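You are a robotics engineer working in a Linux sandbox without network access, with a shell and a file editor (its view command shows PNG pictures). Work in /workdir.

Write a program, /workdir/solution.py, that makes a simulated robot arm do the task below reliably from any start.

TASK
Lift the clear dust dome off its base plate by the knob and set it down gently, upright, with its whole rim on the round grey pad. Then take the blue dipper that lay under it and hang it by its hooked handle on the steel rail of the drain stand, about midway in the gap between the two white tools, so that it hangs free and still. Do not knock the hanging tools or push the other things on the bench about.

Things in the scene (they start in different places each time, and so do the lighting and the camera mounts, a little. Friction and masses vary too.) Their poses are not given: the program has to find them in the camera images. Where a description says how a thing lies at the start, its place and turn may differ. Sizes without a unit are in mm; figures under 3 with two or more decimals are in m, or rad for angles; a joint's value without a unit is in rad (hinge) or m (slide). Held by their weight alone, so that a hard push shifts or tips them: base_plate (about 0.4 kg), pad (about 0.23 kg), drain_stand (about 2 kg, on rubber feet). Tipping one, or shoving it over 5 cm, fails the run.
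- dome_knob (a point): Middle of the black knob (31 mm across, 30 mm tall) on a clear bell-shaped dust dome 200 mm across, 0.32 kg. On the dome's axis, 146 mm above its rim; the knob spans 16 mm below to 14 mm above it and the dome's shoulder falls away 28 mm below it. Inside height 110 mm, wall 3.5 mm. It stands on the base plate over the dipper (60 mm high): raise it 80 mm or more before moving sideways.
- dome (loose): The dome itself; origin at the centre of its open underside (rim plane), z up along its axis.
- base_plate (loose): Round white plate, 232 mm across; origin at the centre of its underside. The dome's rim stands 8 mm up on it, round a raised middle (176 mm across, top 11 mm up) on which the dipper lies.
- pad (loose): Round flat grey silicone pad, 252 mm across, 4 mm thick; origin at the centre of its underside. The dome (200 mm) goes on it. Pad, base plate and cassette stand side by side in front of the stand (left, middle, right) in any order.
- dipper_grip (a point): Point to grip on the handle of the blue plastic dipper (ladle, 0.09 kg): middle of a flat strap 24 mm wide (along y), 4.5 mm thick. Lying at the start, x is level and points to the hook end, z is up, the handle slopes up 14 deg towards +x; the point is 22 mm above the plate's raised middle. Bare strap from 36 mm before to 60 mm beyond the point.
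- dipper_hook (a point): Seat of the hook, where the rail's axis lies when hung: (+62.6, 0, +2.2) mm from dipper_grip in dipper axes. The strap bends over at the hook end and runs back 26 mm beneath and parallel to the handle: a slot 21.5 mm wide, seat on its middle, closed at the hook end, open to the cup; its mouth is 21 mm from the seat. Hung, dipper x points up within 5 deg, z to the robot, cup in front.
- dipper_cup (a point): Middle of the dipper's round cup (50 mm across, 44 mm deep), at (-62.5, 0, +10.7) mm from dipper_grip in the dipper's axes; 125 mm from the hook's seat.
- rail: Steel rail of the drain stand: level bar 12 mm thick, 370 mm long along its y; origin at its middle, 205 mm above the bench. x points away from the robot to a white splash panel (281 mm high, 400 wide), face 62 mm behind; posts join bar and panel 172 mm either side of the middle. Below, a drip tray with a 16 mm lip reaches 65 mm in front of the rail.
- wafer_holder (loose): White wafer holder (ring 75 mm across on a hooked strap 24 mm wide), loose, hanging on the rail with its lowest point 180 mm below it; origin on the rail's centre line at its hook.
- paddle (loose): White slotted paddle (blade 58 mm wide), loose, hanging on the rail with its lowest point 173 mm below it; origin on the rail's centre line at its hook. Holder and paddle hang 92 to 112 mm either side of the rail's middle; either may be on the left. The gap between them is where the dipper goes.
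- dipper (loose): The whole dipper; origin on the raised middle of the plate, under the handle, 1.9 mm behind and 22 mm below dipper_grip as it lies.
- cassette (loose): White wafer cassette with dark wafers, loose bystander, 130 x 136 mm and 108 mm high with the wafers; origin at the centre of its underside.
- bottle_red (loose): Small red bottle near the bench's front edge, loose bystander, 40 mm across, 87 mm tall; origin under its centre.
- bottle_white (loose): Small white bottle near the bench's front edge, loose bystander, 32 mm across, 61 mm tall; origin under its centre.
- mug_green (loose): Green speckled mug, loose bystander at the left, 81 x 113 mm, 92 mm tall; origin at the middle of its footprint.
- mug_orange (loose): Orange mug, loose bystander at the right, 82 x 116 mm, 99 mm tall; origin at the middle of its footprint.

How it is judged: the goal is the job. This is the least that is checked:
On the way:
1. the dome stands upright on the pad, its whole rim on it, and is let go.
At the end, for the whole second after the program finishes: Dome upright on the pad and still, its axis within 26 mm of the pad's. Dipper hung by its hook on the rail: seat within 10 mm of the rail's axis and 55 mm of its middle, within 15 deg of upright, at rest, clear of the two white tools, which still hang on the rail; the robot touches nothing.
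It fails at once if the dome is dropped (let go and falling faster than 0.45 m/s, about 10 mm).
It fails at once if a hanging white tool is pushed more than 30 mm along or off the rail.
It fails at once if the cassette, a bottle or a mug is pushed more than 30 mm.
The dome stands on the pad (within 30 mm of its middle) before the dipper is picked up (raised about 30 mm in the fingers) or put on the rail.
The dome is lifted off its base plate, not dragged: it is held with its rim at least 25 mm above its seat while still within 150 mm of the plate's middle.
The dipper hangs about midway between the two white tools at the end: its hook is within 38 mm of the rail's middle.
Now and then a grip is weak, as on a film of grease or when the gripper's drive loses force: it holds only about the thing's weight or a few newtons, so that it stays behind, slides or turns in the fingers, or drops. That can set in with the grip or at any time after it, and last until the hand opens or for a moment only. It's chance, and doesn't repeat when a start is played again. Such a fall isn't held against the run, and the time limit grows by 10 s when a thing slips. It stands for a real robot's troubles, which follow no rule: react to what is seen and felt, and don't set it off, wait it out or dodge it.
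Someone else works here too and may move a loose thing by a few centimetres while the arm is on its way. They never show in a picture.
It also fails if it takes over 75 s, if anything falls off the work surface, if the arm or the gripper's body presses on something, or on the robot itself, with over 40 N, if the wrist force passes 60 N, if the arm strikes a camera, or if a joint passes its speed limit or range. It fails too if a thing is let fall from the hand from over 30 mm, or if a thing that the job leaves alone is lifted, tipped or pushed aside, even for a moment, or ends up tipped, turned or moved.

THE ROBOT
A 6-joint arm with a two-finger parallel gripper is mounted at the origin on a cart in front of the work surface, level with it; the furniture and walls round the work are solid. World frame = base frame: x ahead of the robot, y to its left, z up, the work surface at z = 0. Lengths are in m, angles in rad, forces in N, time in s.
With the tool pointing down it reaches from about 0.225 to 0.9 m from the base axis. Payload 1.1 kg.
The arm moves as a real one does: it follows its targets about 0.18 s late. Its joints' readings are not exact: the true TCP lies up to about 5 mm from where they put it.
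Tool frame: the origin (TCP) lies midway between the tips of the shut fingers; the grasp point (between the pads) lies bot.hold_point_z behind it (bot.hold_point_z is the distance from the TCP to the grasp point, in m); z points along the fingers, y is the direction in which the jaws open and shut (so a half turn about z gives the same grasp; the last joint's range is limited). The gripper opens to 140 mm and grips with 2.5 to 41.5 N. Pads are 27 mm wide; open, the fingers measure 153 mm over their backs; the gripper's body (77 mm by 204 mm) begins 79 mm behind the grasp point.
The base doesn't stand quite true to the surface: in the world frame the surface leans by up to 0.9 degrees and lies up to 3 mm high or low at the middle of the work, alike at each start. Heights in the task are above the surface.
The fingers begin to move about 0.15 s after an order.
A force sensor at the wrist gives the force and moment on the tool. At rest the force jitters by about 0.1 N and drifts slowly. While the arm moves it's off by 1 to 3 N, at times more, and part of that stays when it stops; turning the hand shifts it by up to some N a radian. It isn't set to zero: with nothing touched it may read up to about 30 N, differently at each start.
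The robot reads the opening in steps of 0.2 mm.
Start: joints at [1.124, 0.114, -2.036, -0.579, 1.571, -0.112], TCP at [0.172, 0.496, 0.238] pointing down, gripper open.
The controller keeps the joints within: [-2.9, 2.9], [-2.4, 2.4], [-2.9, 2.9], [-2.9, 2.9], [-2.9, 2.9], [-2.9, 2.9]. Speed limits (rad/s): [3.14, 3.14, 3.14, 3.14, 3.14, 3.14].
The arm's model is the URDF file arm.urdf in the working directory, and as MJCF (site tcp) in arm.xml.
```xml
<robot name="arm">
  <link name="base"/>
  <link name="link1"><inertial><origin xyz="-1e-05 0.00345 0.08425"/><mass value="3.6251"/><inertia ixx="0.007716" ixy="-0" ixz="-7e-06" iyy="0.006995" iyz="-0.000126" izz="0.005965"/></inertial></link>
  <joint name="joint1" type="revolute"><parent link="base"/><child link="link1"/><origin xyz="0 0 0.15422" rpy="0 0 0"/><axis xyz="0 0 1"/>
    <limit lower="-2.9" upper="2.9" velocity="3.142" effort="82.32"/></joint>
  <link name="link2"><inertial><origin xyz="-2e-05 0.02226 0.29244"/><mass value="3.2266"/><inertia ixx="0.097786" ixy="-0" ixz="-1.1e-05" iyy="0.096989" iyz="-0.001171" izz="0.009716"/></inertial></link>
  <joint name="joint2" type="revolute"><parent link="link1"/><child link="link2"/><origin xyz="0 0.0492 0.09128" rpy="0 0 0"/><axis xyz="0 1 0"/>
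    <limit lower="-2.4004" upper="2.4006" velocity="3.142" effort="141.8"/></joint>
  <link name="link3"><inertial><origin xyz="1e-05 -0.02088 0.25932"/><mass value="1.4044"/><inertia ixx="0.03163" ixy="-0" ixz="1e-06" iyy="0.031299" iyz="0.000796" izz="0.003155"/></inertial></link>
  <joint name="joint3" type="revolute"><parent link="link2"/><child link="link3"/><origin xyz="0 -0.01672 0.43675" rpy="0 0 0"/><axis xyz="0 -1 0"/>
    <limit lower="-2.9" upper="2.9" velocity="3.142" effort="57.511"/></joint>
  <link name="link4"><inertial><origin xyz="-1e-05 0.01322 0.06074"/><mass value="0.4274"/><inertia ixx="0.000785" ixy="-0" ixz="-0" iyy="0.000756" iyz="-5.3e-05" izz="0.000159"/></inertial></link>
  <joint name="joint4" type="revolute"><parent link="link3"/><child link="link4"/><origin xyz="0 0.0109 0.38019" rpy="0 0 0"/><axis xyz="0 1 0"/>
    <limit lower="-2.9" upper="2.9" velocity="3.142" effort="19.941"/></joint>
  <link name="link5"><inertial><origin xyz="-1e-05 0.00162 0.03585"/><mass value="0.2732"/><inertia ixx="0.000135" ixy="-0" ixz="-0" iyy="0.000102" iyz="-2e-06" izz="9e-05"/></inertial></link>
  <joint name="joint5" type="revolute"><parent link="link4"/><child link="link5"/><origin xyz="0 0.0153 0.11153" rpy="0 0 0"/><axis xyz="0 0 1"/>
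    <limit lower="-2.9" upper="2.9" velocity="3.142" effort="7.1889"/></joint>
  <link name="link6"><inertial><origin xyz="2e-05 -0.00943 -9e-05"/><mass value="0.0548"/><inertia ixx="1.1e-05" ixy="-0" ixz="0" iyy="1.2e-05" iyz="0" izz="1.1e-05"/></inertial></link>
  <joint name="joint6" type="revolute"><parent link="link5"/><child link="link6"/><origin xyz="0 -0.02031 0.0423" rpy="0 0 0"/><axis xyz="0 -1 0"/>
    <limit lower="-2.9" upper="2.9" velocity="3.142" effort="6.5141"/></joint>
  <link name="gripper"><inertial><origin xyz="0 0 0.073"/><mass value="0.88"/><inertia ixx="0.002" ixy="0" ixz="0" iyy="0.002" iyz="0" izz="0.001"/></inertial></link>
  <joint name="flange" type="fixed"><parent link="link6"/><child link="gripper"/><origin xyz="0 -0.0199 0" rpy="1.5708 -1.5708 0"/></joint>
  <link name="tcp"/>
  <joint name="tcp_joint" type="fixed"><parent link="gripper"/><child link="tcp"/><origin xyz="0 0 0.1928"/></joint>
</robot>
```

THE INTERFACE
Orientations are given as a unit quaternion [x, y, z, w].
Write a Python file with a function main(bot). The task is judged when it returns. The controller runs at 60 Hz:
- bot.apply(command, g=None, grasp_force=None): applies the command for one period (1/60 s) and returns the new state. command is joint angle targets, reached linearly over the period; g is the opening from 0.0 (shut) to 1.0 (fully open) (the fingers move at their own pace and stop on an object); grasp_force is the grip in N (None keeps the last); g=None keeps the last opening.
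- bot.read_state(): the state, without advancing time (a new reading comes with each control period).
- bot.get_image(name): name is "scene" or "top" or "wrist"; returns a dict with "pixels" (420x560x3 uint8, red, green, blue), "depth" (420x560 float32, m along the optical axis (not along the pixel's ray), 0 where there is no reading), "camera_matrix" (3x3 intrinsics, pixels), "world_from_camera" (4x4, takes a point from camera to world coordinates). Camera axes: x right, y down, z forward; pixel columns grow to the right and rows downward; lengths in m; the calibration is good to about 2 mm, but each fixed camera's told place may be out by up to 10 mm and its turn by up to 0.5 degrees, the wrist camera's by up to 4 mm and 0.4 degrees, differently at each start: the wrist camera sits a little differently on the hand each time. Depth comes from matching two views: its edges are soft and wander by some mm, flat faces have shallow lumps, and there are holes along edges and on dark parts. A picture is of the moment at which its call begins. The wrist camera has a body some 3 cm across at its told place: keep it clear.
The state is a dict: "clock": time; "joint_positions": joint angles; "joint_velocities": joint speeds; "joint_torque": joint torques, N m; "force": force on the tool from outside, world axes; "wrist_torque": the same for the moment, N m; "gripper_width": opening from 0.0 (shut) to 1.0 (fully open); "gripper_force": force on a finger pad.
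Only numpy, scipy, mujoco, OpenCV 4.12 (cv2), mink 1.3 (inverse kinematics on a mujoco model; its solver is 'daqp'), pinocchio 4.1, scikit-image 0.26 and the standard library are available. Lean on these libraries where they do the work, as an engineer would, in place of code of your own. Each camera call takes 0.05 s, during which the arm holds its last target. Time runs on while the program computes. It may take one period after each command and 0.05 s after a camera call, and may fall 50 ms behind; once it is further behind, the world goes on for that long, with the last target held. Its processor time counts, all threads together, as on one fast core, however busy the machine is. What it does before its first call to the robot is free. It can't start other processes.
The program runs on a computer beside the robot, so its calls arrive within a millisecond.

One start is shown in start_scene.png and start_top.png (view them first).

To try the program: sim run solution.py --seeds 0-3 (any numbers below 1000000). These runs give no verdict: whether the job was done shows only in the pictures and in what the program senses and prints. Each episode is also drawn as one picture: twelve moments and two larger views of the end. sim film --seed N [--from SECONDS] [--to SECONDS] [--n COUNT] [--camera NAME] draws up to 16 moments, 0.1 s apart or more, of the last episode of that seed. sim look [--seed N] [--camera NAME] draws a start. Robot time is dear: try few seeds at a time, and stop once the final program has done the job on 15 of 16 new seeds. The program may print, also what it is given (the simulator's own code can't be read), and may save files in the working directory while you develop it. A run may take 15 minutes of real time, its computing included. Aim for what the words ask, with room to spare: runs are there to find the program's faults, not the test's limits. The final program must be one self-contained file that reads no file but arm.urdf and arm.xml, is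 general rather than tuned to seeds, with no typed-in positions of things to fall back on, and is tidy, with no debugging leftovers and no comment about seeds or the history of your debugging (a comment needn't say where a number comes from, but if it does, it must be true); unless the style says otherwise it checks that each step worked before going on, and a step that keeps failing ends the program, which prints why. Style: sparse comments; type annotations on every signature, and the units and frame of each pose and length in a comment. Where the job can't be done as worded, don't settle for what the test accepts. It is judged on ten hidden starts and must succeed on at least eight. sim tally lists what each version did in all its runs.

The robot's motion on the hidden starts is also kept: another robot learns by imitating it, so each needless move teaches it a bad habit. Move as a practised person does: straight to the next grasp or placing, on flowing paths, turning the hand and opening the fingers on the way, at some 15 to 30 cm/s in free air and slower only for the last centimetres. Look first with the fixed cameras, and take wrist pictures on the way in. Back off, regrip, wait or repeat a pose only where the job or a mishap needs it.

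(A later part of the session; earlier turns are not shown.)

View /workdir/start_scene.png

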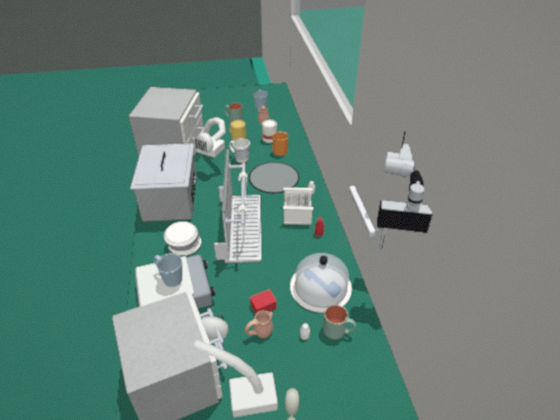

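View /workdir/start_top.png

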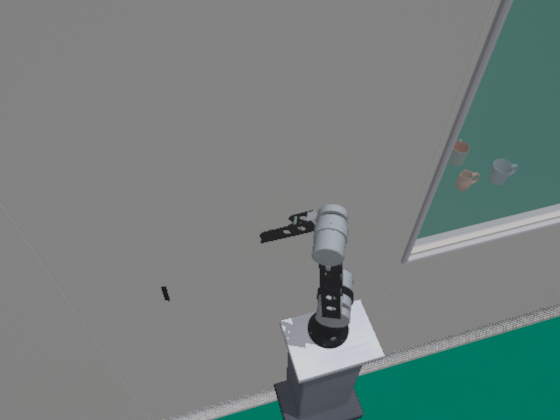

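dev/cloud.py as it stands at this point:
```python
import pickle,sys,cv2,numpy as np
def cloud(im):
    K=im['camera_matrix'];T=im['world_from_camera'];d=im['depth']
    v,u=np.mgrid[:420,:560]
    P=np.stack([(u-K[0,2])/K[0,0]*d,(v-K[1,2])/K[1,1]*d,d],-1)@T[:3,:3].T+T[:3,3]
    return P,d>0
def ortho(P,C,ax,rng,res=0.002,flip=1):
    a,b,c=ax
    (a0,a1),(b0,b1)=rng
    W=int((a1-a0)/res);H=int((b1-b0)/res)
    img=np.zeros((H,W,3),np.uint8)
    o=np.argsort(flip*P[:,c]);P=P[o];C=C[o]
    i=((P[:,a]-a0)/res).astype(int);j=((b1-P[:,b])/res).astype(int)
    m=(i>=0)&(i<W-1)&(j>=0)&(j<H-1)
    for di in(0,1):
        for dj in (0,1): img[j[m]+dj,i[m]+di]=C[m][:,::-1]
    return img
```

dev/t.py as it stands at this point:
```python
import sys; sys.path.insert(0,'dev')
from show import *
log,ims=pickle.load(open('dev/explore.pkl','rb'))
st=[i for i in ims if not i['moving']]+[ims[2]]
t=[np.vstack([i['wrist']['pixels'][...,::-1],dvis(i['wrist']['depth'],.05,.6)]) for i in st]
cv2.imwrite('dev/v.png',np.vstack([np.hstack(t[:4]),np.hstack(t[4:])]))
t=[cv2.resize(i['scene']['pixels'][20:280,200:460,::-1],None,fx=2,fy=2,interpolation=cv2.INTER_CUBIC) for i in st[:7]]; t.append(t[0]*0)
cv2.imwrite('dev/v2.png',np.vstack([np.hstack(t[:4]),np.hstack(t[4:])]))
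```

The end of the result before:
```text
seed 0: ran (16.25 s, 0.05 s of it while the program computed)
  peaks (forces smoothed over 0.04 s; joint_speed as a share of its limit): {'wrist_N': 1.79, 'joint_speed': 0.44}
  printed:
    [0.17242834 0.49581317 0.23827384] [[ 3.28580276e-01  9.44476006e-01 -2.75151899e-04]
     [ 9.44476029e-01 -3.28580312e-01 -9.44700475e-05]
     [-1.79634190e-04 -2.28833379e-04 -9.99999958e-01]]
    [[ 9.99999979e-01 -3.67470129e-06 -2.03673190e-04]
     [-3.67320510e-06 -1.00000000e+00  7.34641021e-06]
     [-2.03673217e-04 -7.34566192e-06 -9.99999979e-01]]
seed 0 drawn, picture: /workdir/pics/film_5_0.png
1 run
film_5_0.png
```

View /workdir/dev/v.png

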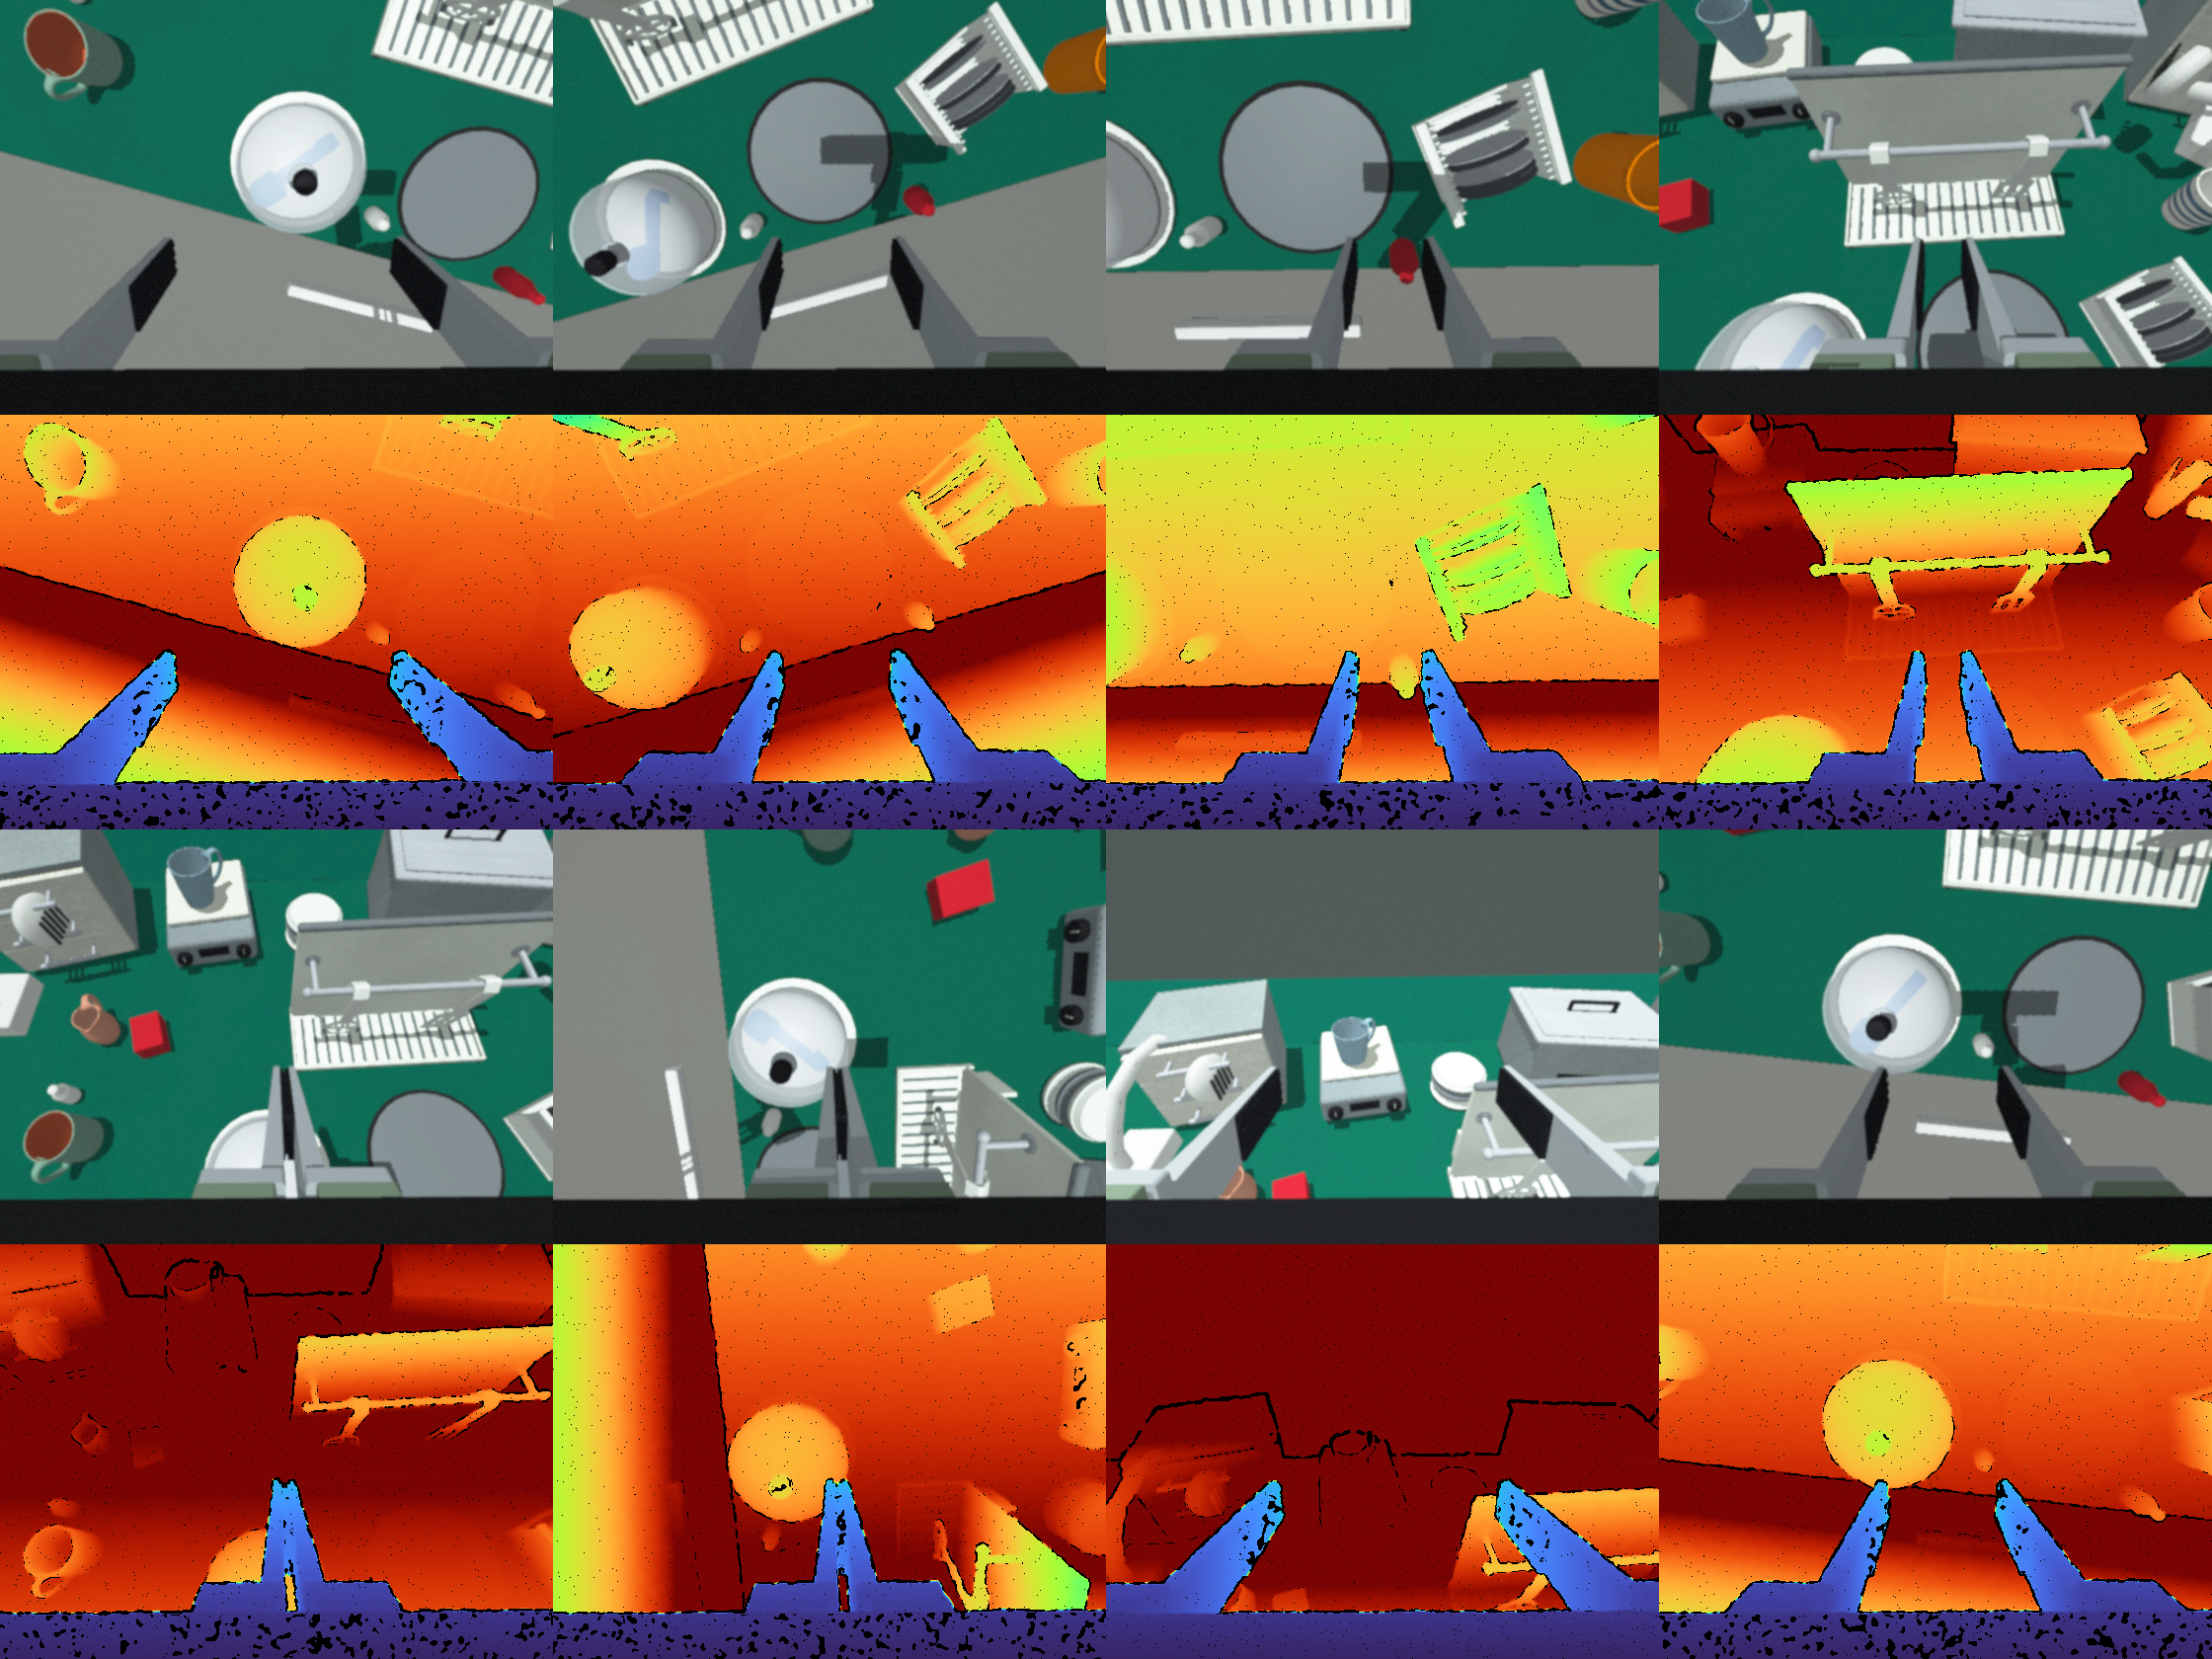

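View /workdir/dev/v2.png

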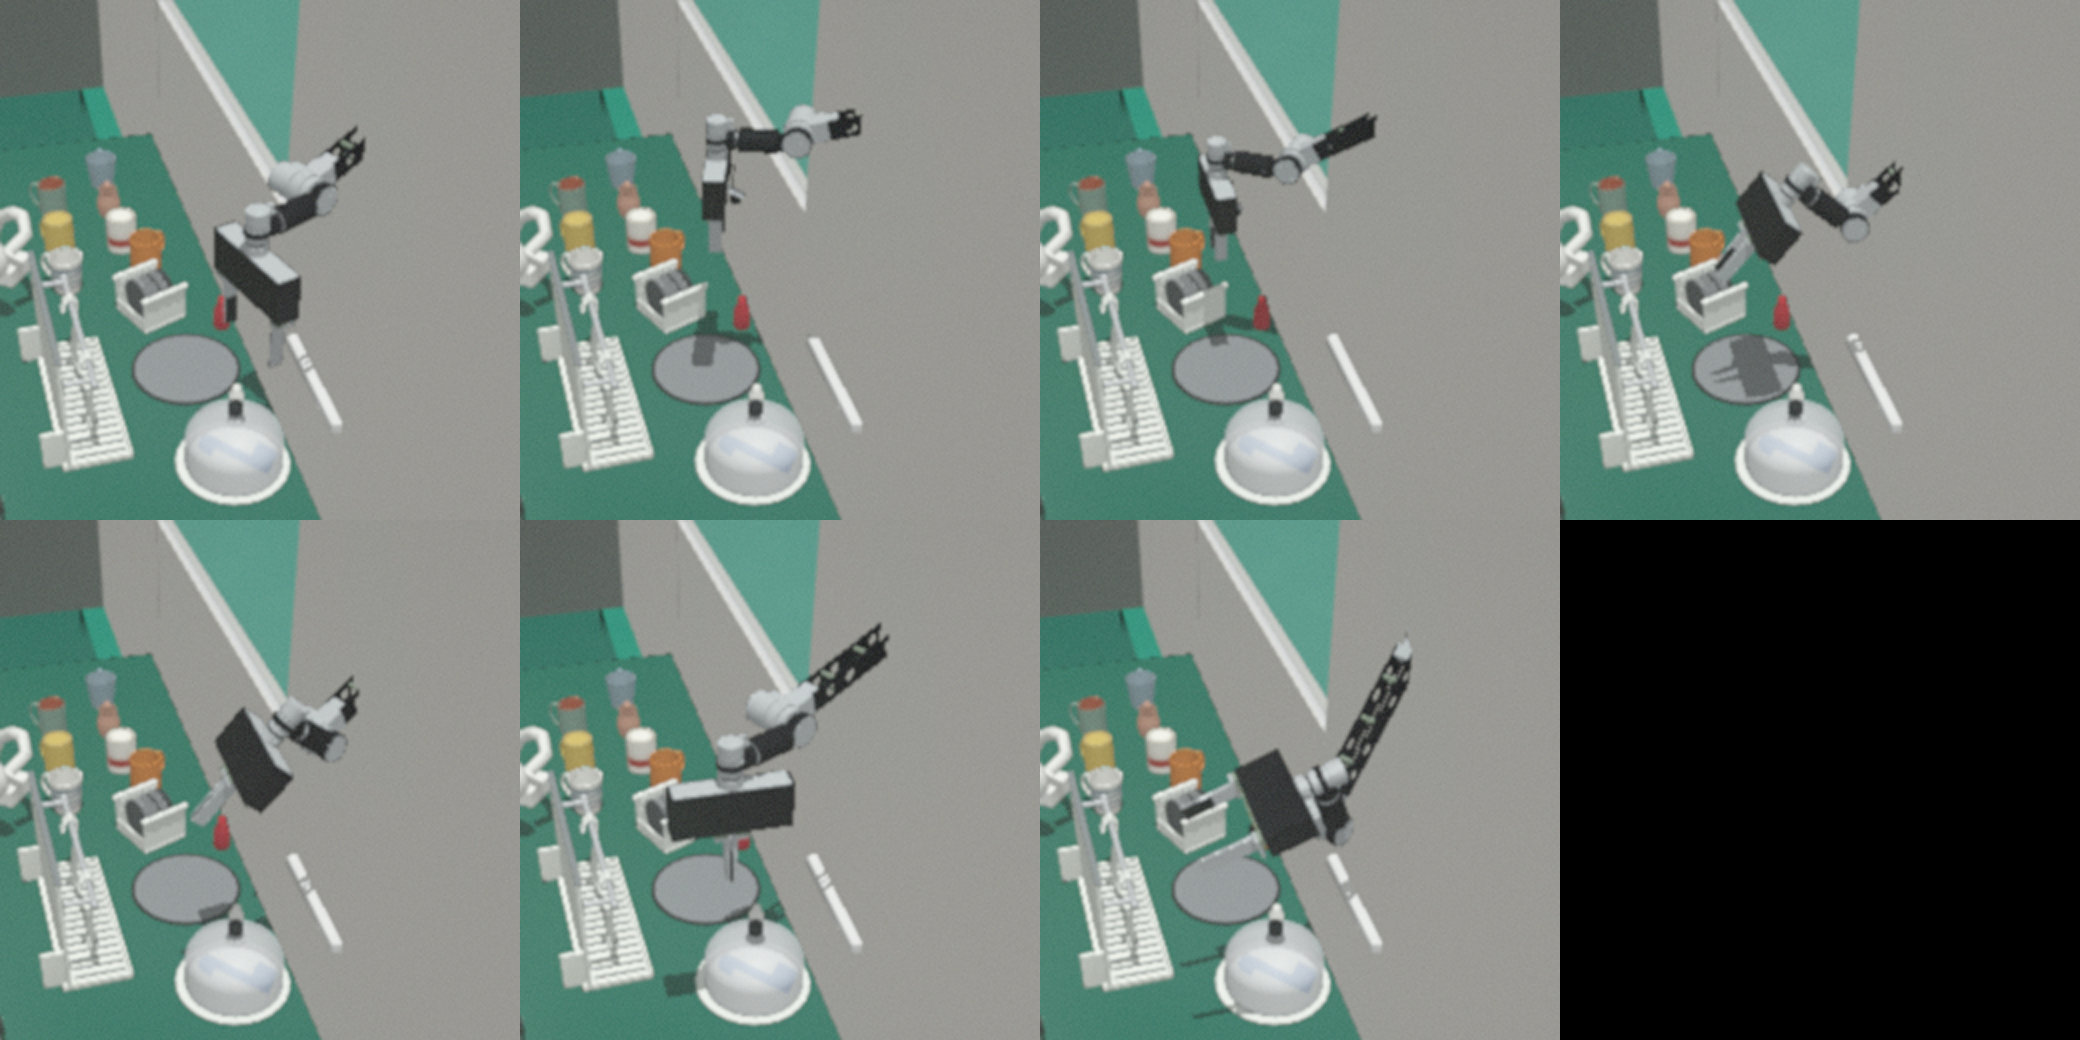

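```bash
cd /workdir; cat > dev/t.py <<'E'
import sys; sys.path.insert(0,'dev')
from cloud import *
import mujoco
np.set_printoptions(precision=4,suppress=True,linewidth=160)
m=mujoco.MjModel.from_xml_path('arm.xml'); d=mujoco.MjData(m)
def fk(q):
    d.qpos[:]=q; mujoco.mj_kinematics(m,d); T=np.eye(4);T[:3,3]=d.site_xpos[0];T[:3,:3]=d.site_xmat[0].reshape(3,3);return T
log,ims=pickle.load(open('dev/explore.pkl','rb'))
for i in ims[:6]:
    print(i['moving'],(np.linalg.inv(fk(i['state']['joint_positions']))@i['wrist']['world_from_camera'])[:3].ravel())
t=np.array([s['clock'] for c,g,s in log]);C=np.array([c for c,g,s in log]);Q=np.array([s['joint_positions'] for c,g,s in log])
for k in range(0,260,5): 
    s=log[k][2];print(f"{t[k]:.2f}",C[k,[0,1,5]],Q[k,[0,1,5]],s['force'],s['wrist_torque'],round(s['gripper_width'],3))
for i in ims:
  if not i['moving']:
    k=np.argmin(abs(t-i['state']['clock'])); print(Q[k]-C[k], log[k][2]['force'],log[k][2]['wrist_torque'],log[k][2]['gripper_width'],log[k][1],log[k][2]['gripper_force'])
# geometry
st=[i for i in ims if not i['moving']]
out=[]
PP=[];CC=[]
for i in st:
    P,mm=cloud(i['scene']); T=np.linalg.inv(fk(i['state']['joint_positions']))
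    mm&=(P[...,0]>.135)&(P[...,2]>.19)&(P[...,0]<.6)
    PP.append(P[mm]@T[:3,:3].T+T[:3,3]);CC.append(i['scene']['pixels'][mm])
def grid(im,rng,res):
    (a0,a1),(b0,b1)=rng
    for a in np.arange(np.ceil(a0/.05)*.05,a1,.05): im[::3,int((a-a0)/res)]=(0,0,255) if abs(a)<1e-6 else (0,160,160)
    for b in np.arange(np.ceil(b0/.05)*.05,b1-1e-6,.05): im[min(int((b1-b)/res),len(im)-1),::3]=(0,0,255) if abs(b)<1e-6 else (0,160,160)
    return im
P=np.vstack([PP[k] for k in (0,1,2,3,4)]);Cc=np.clip(np.vstack([CC[k] for k in (0,1,2,3,4)]).astype(int)+60,0,255).astype(np.uint8)
r=((-.3,.15),(-.35,.05));r2=((-.225,.225),(-.35,.05))
a=[grid(ortho(P,Cc,(0,2,1),r,.0007),r,.0007),grid(ortho(P,Cc,(1,2,0),r2,.0007),r2,.0007)]
i=st[2];P,mm=cloud(i['wrist']);T=np.linalg.inv(fk(i['state']['joint_positions']));P=P[mm]@T[:3,:3].T+T[:3,3];Cc=np.clip(i['wrist']['pixels'][mm].astype(int)+50,0,255).astype(np.uint8)
r=((-.075,.075),(-.11,.0233));
b=[grid(ortho(P,Cc,(0,2,1),r,.0007/3),r,.0007/3),grid(ortho(P,Cc,(1,2,0),r,.0007/3),r,.0007/3)]
W=min(x.shape[1] for x in a+b)
cv2.imwrite('dev/v.png',np.vstack([np.hstack([x[:,:W] for x in a]),np.hstack([x[:,:W] for x in b])]))
E
python dev/t.py
```

View /workdir/dev/v.png

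View /workdir/pics/film_5_0.png

```text
True [-0.0012 -0.9595 -0.2815  0.0821  1.     -0.0008 -0.0014 -0.0042  0.0011 -0.2815  0.9595 -0.1721]
False [-0.0012 -0.9595 -0.2816  0.0821  1.     -0.0008 -0.0014 -0.0042  0.0011 -0.2816  0.9595 -0.1721]
True [-0.0012 -0.9595 -0.2815  0.0821  1.     -0.0008 -0.0014 -0.0042  0.0011 -0.2816  0.9595 -0.1721]
False [-0.0012 -0.9595 -0.2815  0.0821  1.     -0.0008 -0.0014 -0.0042  0.0011 -0.2815  0.9595 -0.1721]
True [-0.0012 -0.9595 -0.2815  0.0821  1.     -0.0008 -0.0014 -0.0042  0.0011 -0.2815  0.9595 -0.1721]
False [-0.0012 -0.9595 -0.2815  0.0821  1.     -0.0008 -0.0014 -0.0042  0.0011 -0.2816  0.9595 -0.1721]
0.02 [ 1.124   0.1145 -0.112 ] [ 1.124   0.1145 -0.112 ] [  7.5556  14.5742 -24.3845] [ 0.3552 -0.445  -0.1617] 1.0
0.10 [ 1.1207  0.1129 -0.1106] [ 1.124   0.1145 -0.112 ] [  7.4854  14.4984 -24.3695] [ 0.3653 -0.4481 -0.155 ] 1.0
0.18 [ 1.1058  0.1059 -0.104 ] [ 1.1235  0.1145 -0.1118] [  6.9851  15.2648 -24.052 ] [ 0.3734 -0.4096 -0.1588] 1.0
0.27 [ 1.0742  0.0911 -0.0903] [ 1.1174  0.1123 -0.1084] [  6.9371  14.8288 -25.1277] [ 0.3696 -0.395  -0.144 ] 1.0
0.35 [ 1.0248  0.0679 -0.0687] [ 1.0996  0.1041 -0.1002] [  6.7032  17.8131 -23.4294] [ 0.4011 -0.3869 -0.1438] 1.0
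0.43 [ 0.9594  0.0372 -0.0401] [ 1.0667  0.0885 -0.0856] [  6.737   14.2506 -23.3797] [ 0.3934 -0.3824 -0.1493] 1.0
0.52 [ 0.8821  0.0009 -0.0063] [ 1.0178  0.0655 -0.0641] [  7.5734  15.9634 -26.0188] [ 0.3816 -0.4105 -0.1447] 1.0
0.60 [ 0.7983 -0.0383  0.0303] [ 0.9541  0.0356 -0.0365] [  6.2884  14.9742 -24.734 ] [ 0.3638 -0.4141 -0.1511] 1.0
0.73 [ 0.7146 -0.0776  0.0669] [ 0.8397 -0.0192  0.0115] [  7.8906  11.6172 -23.8319] [ 0.2051 -0.5171 -0.1682] 1.0
0.82 [ 0.6372 -0.1139  0.1007] [ 0.7796 -0.0473  0.0385] [  6.4473  14.1274 -23.3982] [ 0.3072 -0.4111 -0.1361] 1.0
0.90 [ 0.5718 -0.1446  0.1293] [ 0.711  -0.0788  0.0687] [  8.9904  11.7886 -25.3182] [ 0.2367 -0.4523 -0.1292] 1.0
0.98 [ 0.5224 -0.1678  0.1509] [ 0.6411 -0.112   0.0988] [  9.3286  10.924  -26.4621] [ 0.1733 -0.4635 -0.1421] 1.0
1.07 [ 0.4909 -0.1826  0.1647] [ 0.5793 -0.1416  0.1252] [ 10.9855  14.4117 -24.1768] [ 0.1176 -0.4479 -0.1274] 1.0
1.15 [ 0.476  -0.1896  0.1712] [ 0.5313 -0.1645  0.1456] [ 12.4727  11.3732 -24.1351] [ 0.0891 -0.4325 -0.1294] 1.0
1.23 [ 0.4727 -0.1912  0.1727] [ 0.4994 -0.1795  0.1593] [ 11.6262  11.6041 -24.3977] [ 0.0836 -0.4194 -0.1312] 1.0
1.32 [ 0.4727 -0.1912  0.1727] [ 0.4826 -0.1872  0.1669] [ 10.3432  11.2345 -24.7512] [ 0.1065 -0.4128 -0.1119] 1.0
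1.40 [ 0.4727 -0.1912  0.1727] [ 0.4764 -0.1896  0.1703] [ 11.445   12.3709 -24.9117] [ 0.1309 -0.3847 -0.1142] 1.0
1.48 [ 0.4727 -0.1912  0.1727] [ 0.4746 -0.1899  0.1718] [ 11.4391  11.8254 -24.3877] [ 0.1331 -0.3928 -0.1121] 1.0
1.57 [ 0.4727 -0.1912  0.1727] [ 0.4742 -0.1901  0.1723] [ 11.2736  11.7882 -24.5402] [ 0.1512 -0.3994 -0.1145] 1.0
1.65 [ 0.4727 -0.1912  0.1727] [ 0.474  -0.1903  0.1725] [ 11.4843  12.0374 -24.3792] [ 0.1468 -0.4013 -0.1111] 1.0
1.73 [ 0.4727 -0.1912  0.1727] [ 0.4738 -0.1906  0.1726] [ 11.4654  11.9497 -24.6202] [ 0.1671 -0.3982 -0.0979] 1.0
1.97 [ 0.4713 -0.1914  0.1722] [ 0.473  -0.191   0.1727] [ 11.6696  11.7865 -24.65  ] [ 0.1564 -0.3847 -0.1232] 1.0
2.05 [ 0.4586 -0.193   0.1682] [ 0.4724 -0.1911  0.1727] [ 11.764   12.0942 -24.7007] [ 0.1724 -0.388  -0.1028] 1.0
2.13 [ 0.4254 -0.1975  0.1576] [ 0.4674 -0.1918  0.1713] [ 10.6562  12.5209 -24.2108] [ 0.2053 -0.3687 -0.11  ] 0.927
2.22 [ 0.3682 -0.205   0.1395] [ 0.4503 -0.194   0.1652] [  9.5855  11.8042 -24.0708] [ 0.2292 -0.3358 -0.1111] 0.806
2.30 [ 0.288  -0.2157  0.1139] [ 0.4147 -0.1988  0.1536] [ 11.0032  14.2986 -23.2023] [ 0.2394 -0.3478 -0.0989] 0.678
2.38 [ 0.1891 -0.2288  0.0825] [ 0.3575 -0.2063  0.1352] [ 10.2113  11.224  -25.6071] [ 0.2432 -0.3601 -0.1066] 0.551
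2.47 [ 0.0785 -0.2435  0.0473] [ 0.2792 -0.2167  0.1103] [ 11.5824  12.8832 -24.1602] [ 0.2082 -0.3785 -0.0932] 0.509
2.60 [-0.0357 -0.2587  0.011 ] [ 0.1231 -0.2376  0.0618] [ 11.639    6.3645 -24.7695] [-0.0416 -0.414  -0.0807] 0.501
2.68 [-0.1446 -0.2732 -0.0237] [ 0.041  -0.2487  0.0362] [ 11.919   11.2569 -25.8935] [ 0.1403 -0.3654 -0.0886] 0.501
2.77 [-0.2403 -0.2859 -0.0541] [-0.0472 -0.2602  0.0075] [ 14.7289  13.2529 -26.861 ] [ 0.1308 -0.3625 -0.0705] 0.501
2.85 [-0.3161 -0.2959 -0.0782] [-0.1426 -0.2729 -0.0226] [ 13.4438   7.1938 -22.8078] [ 0.0614 -0.3601 -0.0697] 0.501
2.93 [-0.3684 -0.3029 -0.0949] [-0.2317 -0.2849 -0.0503] [ 12.2738   9.3782 -23.9984] [ 0.0133 -0.3094 -0.0716] 0.501
3.02 [-0.3971 -0.3067 -0.104 ] [-0.3047 -0.2947 -0.073 ] [ 10.5849   4.4112 -22.1668] [-0.     -0.2791 -0.0496] 0.501
3.10 [-0.4066 -0.308  -0.107 ] [-0.3566 -0.3016 -0.0891] [ 12.8233   9.1948 -23.7111] [-0.0102 -0.2506 -0.0504] 0.501
3.18 [-0.4072 -0.308  -0.1072] [-0.3871 -0.3057 -0.0988] [ 11.391    7.1441 -24.9538] [-0.0008 -0.261  -0.0626] 0.501
3.27 [-0.4072 -0.308  -0.1072] [-0.4005 -0.3073 -0.1036] [ 11.9661   8.0646 -23.9598] [ 0.0539 -0.2701 -0.0492] 0.501
3.35 [-0.4072 -0.308  -0.1072] [-0.4046 -0.3077 -0.1057] [ 11.6509   8.0265 -24.3587] [ 0.0671 -0.2519 -0.0512] 0.501
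3.43 [-0.4072 -0.308  -0.1072] [-0.4054 -0.3078 -0.1066] [ 11.7069   8.5158 -24.4032] [ 0.0763 -0.2645 -0.0384] 0.501
3.52 [-0.4072 -0.308  -0.1072] [-0.4056 -0.3078 -0.1069] [ 11.6657   8.6409 -24.556 ] [ 0.0694 -0.2718 -0.0475] 0.501
3.60 [-0.4072 -0.308  -0.1072] [-0.4058 -0.3079 -0.1071] [ 11.5382   8.6667 -24.6174] [ 0.1006 -0.2677 -0.0492] 0.501
3.83 [-0.4073 -0.308  -0.1073] [-0.4066 -0.308  -0.1072] [ 11.7807   8.4472 -24.4516] [ 0.0664 -0.2649 -0.0447] 0.501
3.92 [-0.4087 -0.3061 -0.1111] [-0.4069 -0.308  -0.1073] [ 11.7714   8.5985 -24.7185] [ 0.0765 -0.2688 -0.0529] 0.501
4.00 [-0.4139 -0.2994 -0.1245] [-0.4075 -0.308  -0.109 ] [ 11.3666   8.9428 -24.4741] [ 0.0933 -0.2692 -0.0542] 0.467
4.08 [-0.424  -0.2863 -0.1508] [-0.41   -0.306  -0.1159] [ 11.9041   8.2243 -24.0613] [ 0.1119 -0.2561 -0.0487] 0.358
4.17 [-0.4393 -0.2667 -0.1904] [-0.416  -0.2984 -0.132 ] [ 11.5937   7.676  -24.0291] [ 0.1123 -0.2501 -0.0572] 0.31
4.25 [-0.4589 -0.2412 -0.2415] [-0.4265 -0.2845 -0.1594] [ 11.8958   7.9256 -23.3019] [ 0.1157 -0.2751 -0.0593] 0.302
4.33 [-0.4818 -0.2117 -0.3008] [-0.4415 -0.2648 -0.1984] [ 11.2039   9.1247 -24.0501] [ 0.115  -0.2704 -0.0382] 0.301
4.42 [-0.5061 -0.1804 -0.3639] [-0.4606 -0.24   -0.2477] [ 10.2252   9.7156 -23.8907] [ 0.1143 -0.2853 -0.0666] 0.301
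4.55 [-0.53   -0.1494 -0.426 ] [-0.493  -0.1971 -0.3281] [ 13.2301  10.5934 -26.0156] [ 0.0997 -0.299  -0.0581] 0.301
4.63 [-0.5518 -0.1213 -0.4825] [-0.5107 -0.1747 -0.3756] [ 13.0568   9.9387 -24.6298] [ 0.1083 -0.3182 -0.0638] 0.301
4.72 [-0.5698 -0.0981 -0.5293] [-0.5308 -0.1491 -0.428 ] [ 11.4227   8.5994 -24.1188] [ 0.1016 -0.3163 -0.0754] 0.301
[ 0.0011  0.0006 -0.0001 -0.0001 -0.     -0.    ] [ 11.6023  12.0012 -24.7268] [ 0.1528 -0.3914 -0.1084] 0.9997493554855342 1 0.0
[ 0.0013  0.0002  0.0001 -0.      0.0001  0.0001] [ 11.6007   8.5959 -24.577 ] [ 0.0965 -0.2753 -0.0466] 0.5006874820968203 0.5 0.0
[ 0.0003 -0.0005  0.0001  0.0001 -0.      0.    ] [ 11.8999  10.1109 -24.1252] [ 0.1192 -0.3441 -0.0841] 0.3007376109997136 0.3 0.0
[-0.0007  0.0003  0.0002  0.0002 -0.0001 -0.0001] [ 11.0477  10.0725 -20.9176] [0.0414 0.6918 0.1379] 0.17068891435118877 0.17 0.0
[-0.0009  0.0003 -0.0003 -0.0001  0.0001 -0.    ] [ 11.0136   9.8544 -20.794 ] [0.057  0.708  0.1254] 0.0032512174162131198 0.0 0.0
[-0.     -0.0002 -0.0001 -0.     -0.0001  0.    ] [  5.9167  14.6281 -24.4706] [ 0.442  -0.4265 -0.1515] 0.0032512174162131198 0.0 0.0
[-0.0001 -0.0001  0.0001  0.0001  0.     -0.    ] [  8.8725   9.9607 -19.0632] [-0.0839  1.2163  0.2341] 0.9997493554855342 1.0 0.0
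```

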